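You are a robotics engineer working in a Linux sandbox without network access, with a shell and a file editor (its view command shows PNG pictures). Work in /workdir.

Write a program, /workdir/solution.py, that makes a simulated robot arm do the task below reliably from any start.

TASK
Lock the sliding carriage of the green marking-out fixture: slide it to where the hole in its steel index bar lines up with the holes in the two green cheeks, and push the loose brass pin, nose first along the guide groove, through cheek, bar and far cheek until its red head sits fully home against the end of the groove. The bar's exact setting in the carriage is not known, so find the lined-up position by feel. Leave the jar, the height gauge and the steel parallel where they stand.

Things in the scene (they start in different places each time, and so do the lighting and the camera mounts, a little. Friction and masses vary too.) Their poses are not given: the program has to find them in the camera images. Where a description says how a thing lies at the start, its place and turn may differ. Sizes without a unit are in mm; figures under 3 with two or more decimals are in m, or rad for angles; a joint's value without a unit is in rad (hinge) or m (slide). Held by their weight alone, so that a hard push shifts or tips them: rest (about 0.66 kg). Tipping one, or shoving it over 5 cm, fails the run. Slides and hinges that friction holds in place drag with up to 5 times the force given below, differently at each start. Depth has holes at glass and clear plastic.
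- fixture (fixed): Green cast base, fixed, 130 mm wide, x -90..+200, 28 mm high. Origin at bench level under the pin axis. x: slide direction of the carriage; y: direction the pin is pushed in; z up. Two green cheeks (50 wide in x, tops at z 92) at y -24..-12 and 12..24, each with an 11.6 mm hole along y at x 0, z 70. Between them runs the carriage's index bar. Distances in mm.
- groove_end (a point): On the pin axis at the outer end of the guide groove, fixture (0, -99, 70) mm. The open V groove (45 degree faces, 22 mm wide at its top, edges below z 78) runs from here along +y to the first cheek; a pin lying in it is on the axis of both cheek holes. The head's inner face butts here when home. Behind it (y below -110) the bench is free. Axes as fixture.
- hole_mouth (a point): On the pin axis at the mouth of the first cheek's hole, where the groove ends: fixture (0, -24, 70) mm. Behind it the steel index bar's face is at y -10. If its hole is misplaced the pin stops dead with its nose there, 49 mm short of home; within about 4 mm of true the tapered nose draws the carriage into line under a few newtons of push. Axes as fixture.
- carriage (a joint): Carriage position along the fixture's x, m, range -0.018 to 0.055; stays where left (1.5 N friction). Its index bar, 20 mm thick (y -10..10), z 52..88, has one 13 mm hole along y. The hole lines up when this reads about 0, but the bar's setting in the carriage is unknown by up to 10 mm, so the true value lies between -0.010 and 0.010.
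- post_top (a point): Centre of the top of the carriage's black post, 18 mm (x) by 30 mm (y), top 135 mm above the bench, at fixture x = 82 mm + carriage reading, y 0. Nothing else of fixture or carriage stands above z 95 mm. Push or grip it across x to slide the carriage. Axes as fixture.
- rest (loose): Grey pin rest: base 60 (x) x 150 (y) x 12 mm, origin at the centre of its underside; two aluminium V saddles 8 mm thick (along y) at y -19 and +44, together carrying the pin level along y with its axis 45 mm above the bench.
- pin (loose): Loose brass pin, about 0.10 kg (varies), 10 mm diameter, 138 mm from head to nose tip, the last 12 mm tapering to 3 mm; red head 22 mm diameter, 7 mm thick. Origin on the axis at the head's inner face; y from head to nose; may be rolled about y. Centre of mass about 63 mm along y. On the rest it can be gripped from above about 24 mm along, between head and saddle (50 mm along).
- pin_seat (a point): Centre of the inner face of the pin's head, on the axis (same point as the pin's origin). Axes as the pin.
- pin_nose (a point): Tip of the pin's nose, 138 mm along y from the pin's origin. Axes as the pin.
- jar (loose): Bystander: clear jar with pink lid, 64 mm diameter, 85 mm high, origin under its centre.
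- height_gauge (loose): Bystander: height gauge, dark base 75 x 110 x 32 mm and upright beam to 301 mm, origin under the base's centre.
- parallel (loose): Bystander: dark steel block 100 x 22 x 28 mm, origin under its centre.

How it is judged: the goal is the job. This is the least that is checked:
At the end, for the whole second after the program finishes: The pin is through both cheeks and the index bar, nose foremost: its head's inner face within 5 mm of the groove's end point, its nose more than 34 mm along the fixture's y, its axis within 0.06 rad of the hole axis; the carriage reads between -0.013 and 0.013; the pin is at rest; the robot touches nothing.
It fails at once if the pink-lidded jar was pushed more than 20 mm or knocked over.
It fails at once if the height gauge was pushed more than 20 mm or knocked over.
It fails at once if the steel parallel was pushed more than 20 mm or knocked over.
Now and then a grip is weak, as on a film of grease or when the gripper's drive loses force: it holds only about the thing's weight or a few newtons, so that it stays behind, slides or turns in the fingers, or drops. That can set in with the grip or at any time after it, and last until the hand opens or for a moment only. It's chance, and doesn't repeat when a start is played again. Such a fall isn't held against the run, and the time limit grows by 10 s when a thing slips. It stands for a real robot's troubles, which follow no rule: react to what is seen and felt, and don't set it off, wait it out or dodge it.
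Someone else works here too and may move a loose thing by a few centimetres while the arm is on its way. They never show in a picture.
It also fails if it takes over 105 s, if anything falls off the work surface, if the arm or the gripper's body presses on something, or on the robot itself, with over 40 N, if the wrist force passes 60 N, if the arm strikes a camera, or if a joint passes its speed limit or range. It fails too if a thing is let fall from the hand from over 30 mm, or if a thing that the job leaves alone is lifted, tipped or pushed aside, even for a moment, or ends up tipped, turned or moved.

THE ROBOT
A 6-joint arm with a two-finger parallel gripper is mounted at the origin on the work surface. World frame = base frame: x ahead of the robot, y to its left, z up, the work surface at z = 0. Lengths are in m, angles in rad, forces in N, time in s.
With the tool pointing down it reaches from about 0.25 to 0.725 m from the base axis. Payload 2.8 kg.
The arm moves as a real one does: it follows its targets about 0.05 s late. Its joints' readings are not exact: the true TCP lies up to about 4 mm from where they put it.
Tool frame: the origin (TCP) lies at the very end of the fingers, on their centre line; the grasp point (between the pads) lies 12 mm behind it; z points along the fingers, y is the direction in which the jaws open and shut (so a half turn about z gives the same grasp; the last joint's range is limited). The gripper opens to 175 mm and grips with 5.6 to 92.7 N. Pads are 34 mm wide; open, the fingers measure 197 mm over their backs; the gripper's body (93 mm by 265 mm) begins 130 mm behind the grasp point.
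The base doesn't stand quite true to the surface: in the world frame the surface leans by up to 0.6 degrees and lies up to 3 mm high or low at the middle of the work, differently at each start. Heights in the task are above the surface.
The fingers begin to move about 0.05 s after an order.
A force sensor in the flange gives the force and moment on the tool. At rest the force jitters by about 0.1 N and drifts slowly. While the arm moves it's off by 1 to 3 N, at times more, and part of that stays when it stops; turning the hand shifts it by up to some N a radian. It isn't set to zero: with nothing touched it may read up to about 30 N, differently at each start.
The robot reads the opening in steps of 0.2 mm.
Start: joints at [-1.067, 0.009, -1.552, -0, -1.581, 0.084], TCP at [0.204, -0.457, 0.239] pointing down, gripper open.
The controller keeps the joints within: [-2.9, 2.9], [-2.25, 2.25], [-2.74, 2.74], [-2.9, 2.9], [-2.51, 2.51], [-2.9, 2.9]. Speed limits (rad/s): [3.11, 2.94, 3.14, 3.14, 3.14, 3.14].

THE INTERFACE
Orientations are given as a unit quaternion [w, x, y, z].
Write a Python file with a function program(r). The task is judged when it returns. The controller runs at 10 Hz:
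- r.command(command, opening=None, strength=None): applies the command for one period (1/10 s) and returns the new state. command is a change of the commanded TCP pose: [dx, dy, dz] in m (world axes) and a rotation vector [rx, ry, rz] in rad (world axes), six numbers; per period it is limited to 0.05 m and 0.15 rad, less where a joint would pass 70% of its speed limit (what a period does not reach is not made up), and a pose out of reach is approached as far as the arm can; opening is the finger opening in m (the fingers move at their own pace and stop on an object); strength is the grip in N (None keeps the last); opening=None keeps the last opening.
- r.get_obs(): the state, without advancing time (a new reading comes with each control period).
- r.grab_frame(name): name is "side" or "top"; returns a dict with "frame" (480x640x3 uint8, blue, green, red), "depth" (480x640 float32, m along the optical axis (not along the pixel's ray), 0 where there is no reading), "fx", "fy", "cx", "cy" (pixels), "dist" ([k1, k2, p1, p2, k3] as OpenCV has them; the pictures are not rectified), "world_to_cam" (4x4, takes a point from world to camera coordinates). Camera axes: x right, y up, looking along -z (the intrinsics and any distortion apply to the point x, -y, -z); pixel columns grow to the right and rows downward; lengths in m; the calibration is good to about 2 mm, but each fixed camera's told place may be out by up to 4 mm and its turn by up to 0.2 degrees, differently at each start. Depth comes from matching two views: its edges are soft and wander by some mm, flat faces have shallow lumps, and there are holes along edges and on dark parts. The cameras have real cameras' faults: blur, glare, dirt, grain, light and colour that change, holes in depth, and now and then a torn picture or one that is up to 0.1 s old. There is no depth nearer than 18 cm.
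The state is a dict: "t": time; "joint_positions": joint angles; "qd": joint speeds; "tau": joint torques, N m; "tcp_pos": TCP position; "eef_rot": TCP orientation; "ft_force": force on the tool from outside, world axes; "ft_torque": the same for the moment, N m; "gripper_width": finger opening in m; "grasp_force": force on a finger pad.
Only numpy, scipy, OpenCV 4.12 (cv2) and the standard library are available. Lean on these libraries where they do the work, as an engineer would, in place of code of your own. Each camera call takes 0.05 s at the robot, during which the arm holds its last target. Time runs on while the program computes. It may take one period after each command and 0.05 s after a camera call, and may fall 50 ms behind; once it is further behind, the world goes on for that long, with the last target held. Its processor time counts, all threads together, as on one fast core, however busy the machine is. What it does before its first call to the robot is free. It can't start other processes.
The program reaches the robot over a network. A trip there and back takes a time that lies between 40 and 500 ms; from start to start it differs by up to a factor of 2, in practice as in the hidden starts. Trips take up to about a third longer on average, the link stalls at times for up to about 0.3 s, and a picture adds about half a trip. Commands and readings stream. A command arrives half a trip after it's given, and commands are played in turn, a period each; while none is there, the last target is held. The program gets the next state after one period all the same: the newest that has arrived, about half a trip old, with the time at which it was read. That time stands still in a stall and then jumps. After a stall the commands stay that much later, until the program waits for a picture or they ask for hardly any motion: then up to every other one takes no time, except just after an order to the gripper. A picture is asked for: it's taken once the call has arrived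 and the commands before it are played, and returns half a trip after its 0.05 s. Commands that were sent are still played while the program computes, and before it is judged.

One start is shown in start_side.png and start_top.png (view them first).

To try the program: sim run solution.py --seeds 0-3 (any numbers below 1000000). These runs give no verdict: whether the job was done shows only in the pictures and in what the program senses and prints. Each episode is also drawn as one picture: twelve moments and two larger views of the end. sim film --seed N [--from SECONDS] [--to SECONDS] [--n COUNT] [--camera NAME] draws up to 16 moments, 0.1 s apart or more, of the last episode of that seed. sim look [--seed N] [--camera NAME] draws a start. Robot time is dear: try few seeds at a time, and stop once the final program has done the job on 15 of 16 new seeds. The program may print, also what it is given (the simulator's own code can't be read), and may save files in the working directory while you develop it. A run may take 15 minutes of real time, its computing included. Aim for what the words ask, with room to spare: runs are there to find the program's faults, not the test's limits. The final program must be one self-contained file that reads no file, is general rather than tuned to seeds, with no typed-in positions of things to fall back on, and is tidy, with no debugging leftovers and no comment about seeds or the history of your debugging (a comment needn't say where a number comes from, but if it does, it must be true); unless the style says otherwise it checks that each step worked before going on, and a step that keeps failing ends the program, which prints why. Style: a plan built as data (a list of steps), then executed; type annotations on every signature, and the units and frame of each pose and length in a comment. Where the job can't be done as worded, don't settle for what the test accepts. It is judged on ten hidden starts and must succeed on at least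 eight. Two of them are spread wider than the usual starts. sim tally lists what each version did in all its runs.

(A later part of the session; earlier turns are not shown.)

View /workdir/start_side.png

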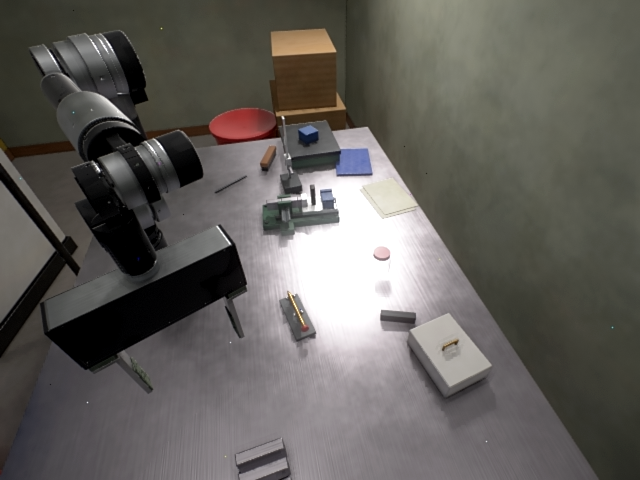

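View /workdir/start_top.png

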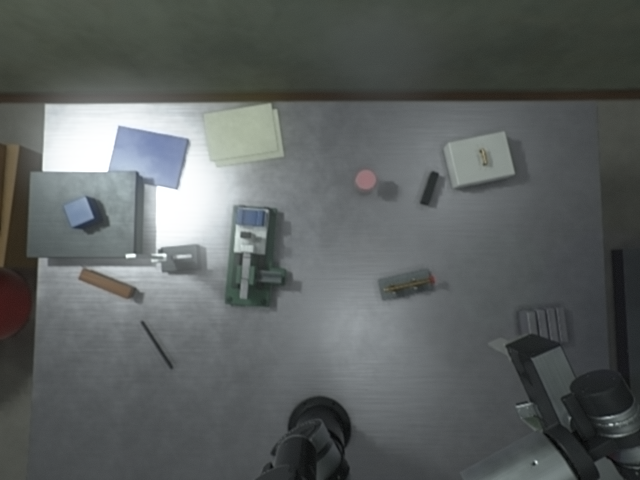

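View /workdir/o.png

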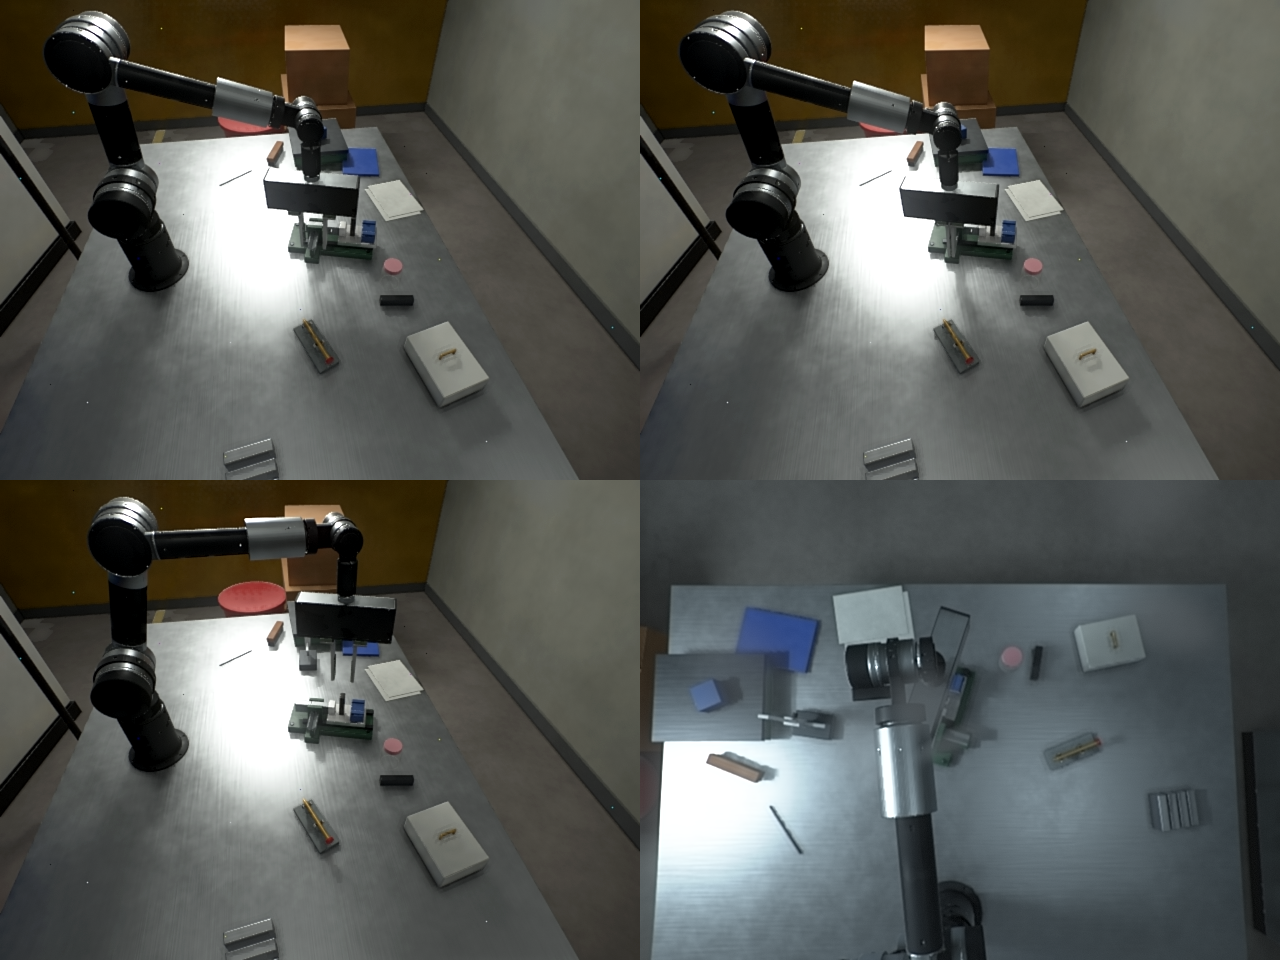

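```bash
cd /workdir; cat > solution.py <<'E'
"""Lock the fixture's carriage with the brass pin.

The cameras find fixture and pin; three touches on the fixture take out the error between
camera and arm; the pin is laid nose first into the groove and pushed by its head; where it
stops at the index bar, the carriage goes to its next trial setting and the push is repeated.

Units are m, rad, N and s unless a name or comment says mm. Frames:
  world    the robot's base frame.
  bench    the world frame tilted and raised so that z = 0 is the surface a camera sees.
  fixture  x along the slide, y along the push, z up, origin on the bench under the pin axis.
  pin      origin on the axis at the head's inner face, y towards the nose, x level.
  hand     origin at the TCP, x along the jaws' travel, z up the fingers.
"""
from __future__ import annotations

from collections.abc import Callable, Sequence
from dataclasses import dataclass, field, replace
from typing import Any

import cv2
import numpy as np
from numpy.typing import ArrayLike, NDArray
from scipy.ndimage import map_coordinates, maximum_filter
from scipy.optimize import least_squares, minimize
from scipy.spatial.transform import Rotation

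Array = NDArray[np.floating]
MM = 1e-3
PERIOD = 0.1  # s
UP = np.array([0.0, 0.0, 1.0])

# Fixture: m, fixture frame.
AXIS_Z = 0.070
CHEEK_TOP_Z = 0.092
GROOVE_END_Y = -0.099
MOUTH_Y = -0.024
BAR_FACE_Y = -0.010
POST_X = 0.082  # at carriage reading 0
POST_WIDTH = 0.018
GROOVE_BLOCK_WIDTH = 0.030  # across x
# Boxes seen from above, low to high: x from, x to, y from, y to, top (mm, fixture frame, at
# carriage reading 0) and whether the box rides on the carriage.
FIXTURE_BOXES = (
    (-90, 200, -65, 65, 28, False),  # base
    (-25, 25, -110, -65, 28, False),  # foot of the groove block
    (-36, 150, 20, 42, 40, False),  # rails
    (-36, 150, -42, -20, 40, False),
    (35, 165, -43, 43, 60, True),  # carriage plate
    (-15, 15, -99, -24, 73, False),  # groove block
    (-85, 40, -10, 10, 88, True),  # index bar
    (112, 160, -40, 40, 89, True),  # workpiece
    (-25, 25, -24, 24, 90, False),  # cheeks
    (37, 59, -17, 17, 92, True),  # bar clamp
    (73, 91, -15, 15, 135, True),  # post
)
# Carriage readings to try, m. The nose finds the hole from 4 mm off, so the first three cover
# the whole +-10 mm; the others lie between them.
TRIAL_SETTINGS = (0.0, 0.007, -0.007, -0.0035, 0.0035, 0.0105, -0.0105)

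# Pin: m, pin frame.
PIN_LENGTH = 0.138
PIN_DIAMETER = 0.010
HEAD_THICKNESS = 0.007
TAPER_START_Y = 0.126
GRIP_Y = 0.023
# Ways the pin lies: height of its origin (m, bench frame) and nose-down pitch (rad).
ON_REST = (0.045, 0.0)
ON_BENCH = (0.011, 0.048)

# Hand: m, hand frame.
PAD_HALF_WIDTH = 0.017  # along y
PAD_CENTRE_Z = 0.012
SHUT_READING = 0.0004  # opening read with the pads together
TRAVEL_Z = 0.160  # TCP height, bench frame, that clears the post
WRIST_RANGE = 2.75  # rad, the part of the last joint's range that is used
HAND_TO_TOOL = Rotation.from_euler("ZX", [-np.pi / 2, np.pi])


class Fault(Exception):
    """A step's check failed."""


class PinLost(Fault):
    """The pin is not where it was expected."""


class PinBlocked(Fault):
    """The pin stopped short of home."""


@dataclass(frozen=True)
class Pose:
    """A frame with a level x axis, given in the bench frame."""

    p: Array  # m, origin
    yaw: float  # rad about z
    pitch: float = 0.0  # rad by which its y axis dips

    @property
    def rotation(self) -> Rotation:
        return Rotation.from_euler("ZX", [self.yaw, -self.pitch])

    def axis(self, index: int) -> Array:
        """Unit vector of this frame's x, y or z axis in the bench frame."""
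        return self.rotation.as_matrix()[:, index]

    def at(self, x: float, y: float, z: float) -> Pose:
        """The same frame with its origin moved to (x, y, z), m, in its own axes."""
        return self.shifted(self.rotation.apply([x, y, z]))

    def shifted(self, delta: Array) -> Pose:
        """The same frame moved by delta, m, bench frame."""
        return replace(self, p=self.p + delta)

    def at_height(self, z: float) -> Pose:
        """The same frame at height z, m, bench frame."""
        return self.shifted(UP * (z - self.p[2]))

    def local(self, point: Array) -> Array:
        """A point (m, bench frame) in this frame."""
        return self.rotation.inv().apply(point - self.p)

    def half_turned(self) -> Pose:
        """The same frame turned by pi about its own z axis."""
        return Pose(self.p, self.yaw + np.pi, -self.pitch)


def wrap(angle: float) -> float:
    """The angle brought into -pi..pi."""
    return (angle + np.pi) % (2 * np.pi) - np.pi


# ---------------------------------------------------------------------------------- vision


class Camera:
    """A fixed camera, placed in the bench frame by the plane that its depth shows."""

    def __init__(self, r: Any, name: str) -> None:
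        self.r, self.name = r, name
        shot = r.grab_frame(name)
        self.matrix = np.array([[shot["fx"], 0, shot["cx"]], [0, shot["fy"], shot["cy"]], [0, 0, 1]])
        self.dist = np.asarray(shot["dist"], float)
        rows, cols = shot["depth"].shape
        pixels = np.dstack(np.meshgrid(np.arange(cols), np.arange(rows))).astype(np.float32)
        flat = cv2.undistortPoints(pixels.reshape(-1, 1, 2), self.matrix, self.dist).reshape(rows, cols, 2)
        rays = np.dstack([flat, np.ones((rows, cols), np.float32)])
        to_world = np.linalg.inv(shot["world_to_cam"]) @ np.diag([1.0, -1.0, -1.0, 1.0])  # OpenCV axes
        points = (rays * shot["depth"][..., None])[::3, ::3].reshape(-1, 3)
        # The bench frame in the world frame: rotation, and origin in m.
        self.tilt, self.origin = fit_surface(points @ to_world[:3, :3].T + to_world[:3, 3])
        # The camera in the bench frame: axes, place in m, and each pixel's ray per m of depth.
        self.axes = self.tilt.inv().as_matrix() @ to_world[:3, :3]
        self.place = self.tilt.inv().apply(to_world[:3, 3] - self.origin)
        self.rays = rays @ self.axes.T.astype(np.float32)

    def look(self) -> View:
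        """The median of three pictures, which drops a torn one and most of the grain."""
        shots = [self.r.grab_frame(self.name) for _ in range(3)]
        colour = median_of_three(*(shot["frame"] for shot in shots))
        depth = median_of_three(*(shot["depth"] for shot in shots))
        return View(self, colour, depth)

    def project(self, points: Array) -> Array:
        """Pixels (column, row) of points (m, bench frame)."""
        local = (points.reshape(-1, 3) - self.place) @ self.axes
        pixels, _ = cv2.projectPoints(local, np.zeros(3), np.zeros(3), self.matrix, self.dist)
        return pixels.reshape(*points.shape[:-1], 2)


class View:
    """One camera's picture, with maps of small red spots and thin brass-coloured lines."""

    def __init__(self, camera: Camera, colour: NDArray[np.uint8], depth: Array) -> None:
        self.camera = camera
        self.points = camera.place + camera.rays * np.where(depth > 0, depth, np.nan)[..., None]  # m, bench
        blue, green, red = cv2.split(np.log(colour.astype(np.float32) + 12.0))
        self.brass = stand_out(green - blue + 0.3 * (red - green), 1.0, 3.5)
        self.red = stand_out(red - green - 0.6 * np.maximum(green - blue - np.median(green - blue), 0), 1.5, 5.0)

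    def sample(self, image: Array, points: Array) -> Array:
        """The map's values where the points (m, bench frame) appear."""
        pixels = self.camera.project(points)
        return map_coordinates(image, [pixels[..., 1], pixels[..., 0]], order=1)

    def red_spots(self) -> list[Array]:
        """The reddest spots in the work area (m, bench frame), as candidates for the pin's head."""
        peaks = np.argwhere((self.red == maximum_filter(self.red, 9)) & (self.red > 0.03))
        spots = []
        for row, col in sorted(peaks.tolist(), key=lambda peak: -self.red[tuple(peak)])[:60]:
            patch = self.points[max(row - 2, 0):row + 3, max(col - 2, 0):col + 3].reshape(-1, 3)
            if np.isfinite(patch).any():
                top = patch[np.nanargmax(patch[:, 2])]
                if in_work_area(top):
                    ray = self.camera.rays[row, col]
                    spots.append(self.camera.place + ray * (top[2] - 0.009 - self.camera.place[2]) / ray[2])
        return spots[:5]


def median_of_three(a: NDArray[Any], b: NDArray[Any], c: NDArray[Any]) -> NDArray[Any]:
    return np.maximum(np.minimum(a, b), np.minimum(np.maximum(a, b), c))


def stand_out(image: Array, fine: float, coarse: float) -> Array:
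    """Difference of two Gaussian blurs; their widths are in pixels."""
    return cv2.GaussianBlur(image, (0, 0), fine) - cv2.GaussianBlur(image, (0, 0), coarse)


def in_work_area(points: Array) -> NDArray[np.bool_]:
    """Which points (m, bench or world frame) lie low over the surface ahead of the robot."""
    x, y, z = np.moveaxis(points, -1, 0)
    reach = np.hypot(x, y)
    return (x > 0.05) & (reach > 0.18) & (reach < 0.90) & (z > -0.03) & (z < 0.16)


def fit_surface(points: Array) -> tuple[Rotation, Array]:
    """Tilt and origin (m) of the bench frame in the world frame, from points (m, world frame)."""
    points = points[in_work_area(points)]
    design = np.c_[points[:, :2], np.ones(len(points))]
    plane = np.zeros(3)
    for band in (0.020, 0.008, 0.005, 0.004):  # m about the plane so far
        near = np.abs(design @ plane - points[:, 2]) < band
        plane = np.linalg.lstsq(design[near], points[near, 2], rcond=None)[0]
    return Rotation.from_rotvec([plane[1], -plane[0], 0.0]), UP * plane[2]


def fixture_heights(xy: Array, slant: Array, pose: ArrayLike) -> Array:
    """Height (mm) at which rays meet the fixture, with edges as soft as those of the depth.

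    A ray passes through xy + z * slant (mm, bench frame) at height z. The pose is x, y (mm,
    bench frame), yaw (rad) and the carriage reading (mm).
    """
    px, py, yaw, carriage = pose
    turn = np.array([[np.cos(yaw), np.sin(yaw)], [-np.sin(yaw), np.cos(yaw)]])
    foot, lean = turn @ (xy - (px, py)).T, turn @ slant.T
    height = np.zeros(len(xy))
    for x0, x1, y0, y1, top, rides in FIXTURE_BOXES:
        x, y = foot + top * lean
        inside_x = (x1 - x0) / 2 - np.abs(x - rides * carriage - (x0 + x1) / 2)
        inside_y = (y1 - y0) / 2 - np.abs(y - (y0 + y1) / 2)
        height += np.clip(0.5 + inside_x / 7, 0, 1) * np.clip(0.5 + inside_y / 7, 0, 1) * (top - height)
    return height


def search_fixture(points: Array) -> Array:
    """Rough fixture pose (as fixture_heights takes it) from points (mm, bench frame)."""
    cell, half = 6.0, 38  # mm; cells from the template's centre to its edge
    corner = points[:, :2].min(axis=0)
    index = ((points[:, :2] - corner) / cell).astype(int)
    heights = np.zeros(index.max(axis=0) + 1, np.float32)
    np.maximum.at(heights, tuple(index.T), np.minimum(points[:, 2], 110.0))
    grid = cell * (np.indices((2 * half + 1,) * 2).reshape(2, -1).T - half)
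    matches = []
    for yaw in np.arange(-np.pi, np.pi, np.pi / 24):
        pose = np.array([0.0, 0.0, yaw, 25.0])
        model = fixture_heights(grid, 0 * grid, pose).reshape(2 * half + 1, -1).astype(np.float32)
        mask = cv2.dilate((model > 1).astype(np.float32), np.ones((5, 5)))
        cost = cv2.filter2D(heights**2, -1, mask) - 2 * cv2.filter2D(heights, -1, model) + np.sum(model**2)
        pose[:2] = corner + cell * (np.array(np.unravel_index(cost.argmin(), cost.shape)) + 0.5)
        matches.append((cost.min(), pose))
    return min(matches, key=lambda match: match[0])[1]


def find_fixture(view: View) -> tuple[Pose, float]:
    """Fixture pose (bench frame) and carriage reading (m) from the top view's depth."""
    keep = in_work_area(view.points)
    points, rays = view.points[keep] / MM, view.camera.rays[keep]
    pose = search_fixture(points)
    slant = rays[:, :2] / rays[:, 2:]
    xy = points[:, :2] - points[:, 2:] * slant
    rough = Pose(np.r_[pose[:2], 0.0], pose[2]).local(points)  # mm, fixture frame
    near = (np.abs(rough[:, 0] - 60) < 175) & (np.abs(rough[:, 1] + 20) < 110)
    xy, slant, heights = xy[near], slant[near], points[near, 2]
    for scale in (20.0, 4.0):  # mm of misfit beyond which a point counts less
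        fit = least_squares(lambda trial: fixture_heights(xy, slant, trial) - heights, pose,
                            loss="soft_l1", f_scale=scale, x_scale=[1, 1, 0.01, 1], ftol=1e-4, max_nfev=25)
        pose = fit.x
    misfit = np.median(np.abs(fit.fun[heights > 15]))  # mm
    if not misfit < 7.0 or not -25 < pose[3] < 62:
        raise Fault(f"nothing in the top view fits the fixture (misfit {misfit:.1f} mm)")
    return Pose(np.r_[pose[:2], 0.0] * MM, wrap(pose[2])), pose[3] * MM


def pin_score(views: Sequence[View], poses: Array) -> Array:
    """How well pin poses (rows of x, y, z in m, yaw, pitch; bench frame) match the views."""
    yaw, pitch = poses[:, 3], poses[:, 4]
    along = np.c_[-np.sin(yaw) * np.cos(pitch), np.cos(yaw) * np.cos(pitch), -np.sin(pitch)]
    head = poses[:, :3] - along * HEAD_THICKNESS / 2
    shaft = poses[:, None, :3] + along[:, None] * np.linspace(0.014, TAPER_START_Y, 15)[:, None]
    score = np.zeros(len(poses))
    for view in views:
        red = np.maximum(view.sample(view.red, head), 0)
        brass = np.sqrt(np.maximum(view.sample(view.brass, shaft), 0)).mean(axis=1) ** 2
        score += np.sqrt(red * brass) / len(views)
    return score


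def refine_pin(views: Sequence[View], start: Array, free: Sequence[int]) -> tuple[Array, float]:
    """Best pin pose (a row as pin_score takes it) near start, changing the free entries only."""
    steps = np.diag([0.003, 0.003, 0.003, 0.04, 0.04])[list(free)]
    best = minimize(lambda u: -pin_score(views, (start + u @ steps)[None])[0], np.zeros(len(free)),
                    method="Nelder-Mead",
                    options={"initial_simplex": np.eye(len(free) + 1, len(free), -1), "xatol": 0.03})
    return start + best.x @ steps, -best.fun


def find_pin(views: Sequence[View], lie: tuple[float, float] | None = None) -> Pose:
    """Pin pose in the bench frame. With one view, its lie (height in m, pitch) must be given."""
    pitches = np.arange(-0.75, 0.8, 0.125) if lie is None else [lie[1]]
    angles = np.array([(yaw, pitch) for yaw in np.arange(-np.pi, np.pi, np.pi / 45) for pitch in pitches])
    along = Rotation.from_euler("ZX", angles * (1, -1)).apply([0.0, 1.0, 0.0])
    starts = []
    for view in views:
        for head in view.red_spots():
            if lie is not None:
                sight = head - view.camera.place
                head = head + sight * (lie[0] - head[2]) / sight[2]
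            poses = np.c_[head + along * HEAD_THICKNESS / 2, angles]
            scores = pin_score(views, poses)
            starts.append((scores.max(), poses[scores.argmax()]))
    starts.sort(key=lambda start: -start[0])
    fits = [refine_pin(views, pose, range(5) if lie is None else (0, 1, 3)) for _, pose in starts[:2]]
    pose, score = max(fits, key=lambda fit: fit[1], default=(np.zeros(5), 0.0))
    if score < 0.035:
        raise PinLost(f"the pin is not to be seen (best match {score:.3f})")
    return Pose(pose[:3], wrap(pose[3]), pose[4])
E
cat > tv.py <<'E'
import pickle,sys,time,glob,numpy as np,cv2
import solution as S
np.set_printoptions(precision=1,suppress=True)
class R:
    def __init__(s,fr): s.fr=fr; s.i=0
    def grab_frame(s,n):
        l=[f for f in s.fr if f['name']==n][:4]; s.i+=1; return l[s.i%len(l)]
orig=S.refine_pin
def rp(*a):
    o=orig(*a); print('     score %.3f'%o[1],o[0][:3]*1e3); return o
S.refine_pin=rp
rows=[]
for fn in sys.argv[1:]:
    fr=pickle.load(open(fn,'rb')); r=R(fr); t=time.process_time()
    cams=[S.Camera(r,n) for n in('top','side')]; vs=[c.look() for c in cams]; t1=time.process_time()
    fx,c=S.find_fixture(vs[0]); t2=time.process_time()
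    print(fn,fx.p*1e3,'%.4f %.1f'%(fx.yaw,c*1e3))
    ps=[S.find_pin([v],S.ON_REST) for v in vs]; t3=time.process_time()
    for p in ps: print('  pin',p.p*1e3,'%.3f'%p.yaw)
    cams[1].place+=ps[0].p-ps[1].p
    p=S.find_pin([vs[0],cams[1].look()]); print('  both',p.p*1e3,'%.3f %.3f'%(p.yaw,p.pitch),'time',np.diff([t,t1,t2,t3,time.process_time()]).round(2).tolist())
    rows.append(np.hstack([np.clip(np.dstack([0*v.red,v.brass,v.red])*1200,0,255).astype(np.uint8) for v in vs]))
cv2.imwrite('o.png',np.vstack(rows[:4]))
E
python3 tv.py data/c?.pkl
```

View /workdir/o.png

```text
data/c0.pkl [416.4 111.3   0. ] 0.0445 21.3
     score 0.113 [ 381.9 -340.4   45. ]
     score 0.040 [485.4  78.6  45. ]
     score 0.383 [ 382.1 -338.4   45. ]
     score 0.065 [685.  448.3  45. ]
  pin [ 381.9 -340.4   45. ] -0.013
  pin [ 382.1 -338.4   45. ] 0.004
     score 0.260 [ 382.6 -342.8   46. ]
     score 0.253 [ 381.9 -340.3   44.4]
  both [ 382.6 -342.8   46. ] 0.038 0.614 time [0.13, 0.47, 0.21, 0.19]
data/c1.pkl [535.8  68.4   0. ] -0.2481 36.7
     score 0.102 [ 595.1 -332.7   45. ]
     score 0.035 [517.8  28.4  45. ]
     score 0.292 [ 591.  -328.3   45. ]
     score 0.070 [690.5 450.6  45. ]
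  pin [ 595.1 -332.7   45. ] 0.575
  pin [ 591.  -328.3   45. ] 0.557
     score 0.198 [ 595.1 -332.7   44.9]
     score 0.198 [ 595.1 -332.7   44.8]
  both [ 595.1 -332.7   44.8] 0.543 0.041 time [0.13, 0.44, 0.21, 0.2]
data/c2.pkl [574.2 188.7   0. ] 0.2707 26.9
     score 0.118 [ 481.2 -438.4   45. ]
     score 0.028 [529.3 180.   45. ]
     score 0.335 [ 483.4 -446.3   45. ]
     score 0.075 [615.2 123.3  45. ]
  pin [ 481.2 -438.4   45. ] -0.391
  pin [ 483.4 -446.3   45. ] -0.400
     score 0.227 [ 481.2 -438.3   44.7]
     score 0.227 [ 481.1 -439.2   46.6]
  both [ 481.1 -439.2   46.6] -0.390 0.059 time [0.11, 0.39, 0.18, 0.22]
data/c3.pkl [528.8  43.5   0. ] -0.3010 42.1
     score 0.103 [ 492.3 -420.2   45. ]
     score 0.030 [661.4 -32.6  45. ]
     score 0.322 [ 487.3 -421.4   45. ]
     score 0.090 [663.9 -31.9  45. ]
  pin [ 492.3 -420.2   45. ] 0.372
  pin [ 487.3 -421.4   45. ] 0.387
     score 0.213 [ 492.1 -421.5   47.3]
     score 0.213 [ 492.3 -420.9   46. ]
  both [ 492.3 -420.9   46. ] 0.353 0.145 time [0.09, 0.44, 0.24, 0.15]
```

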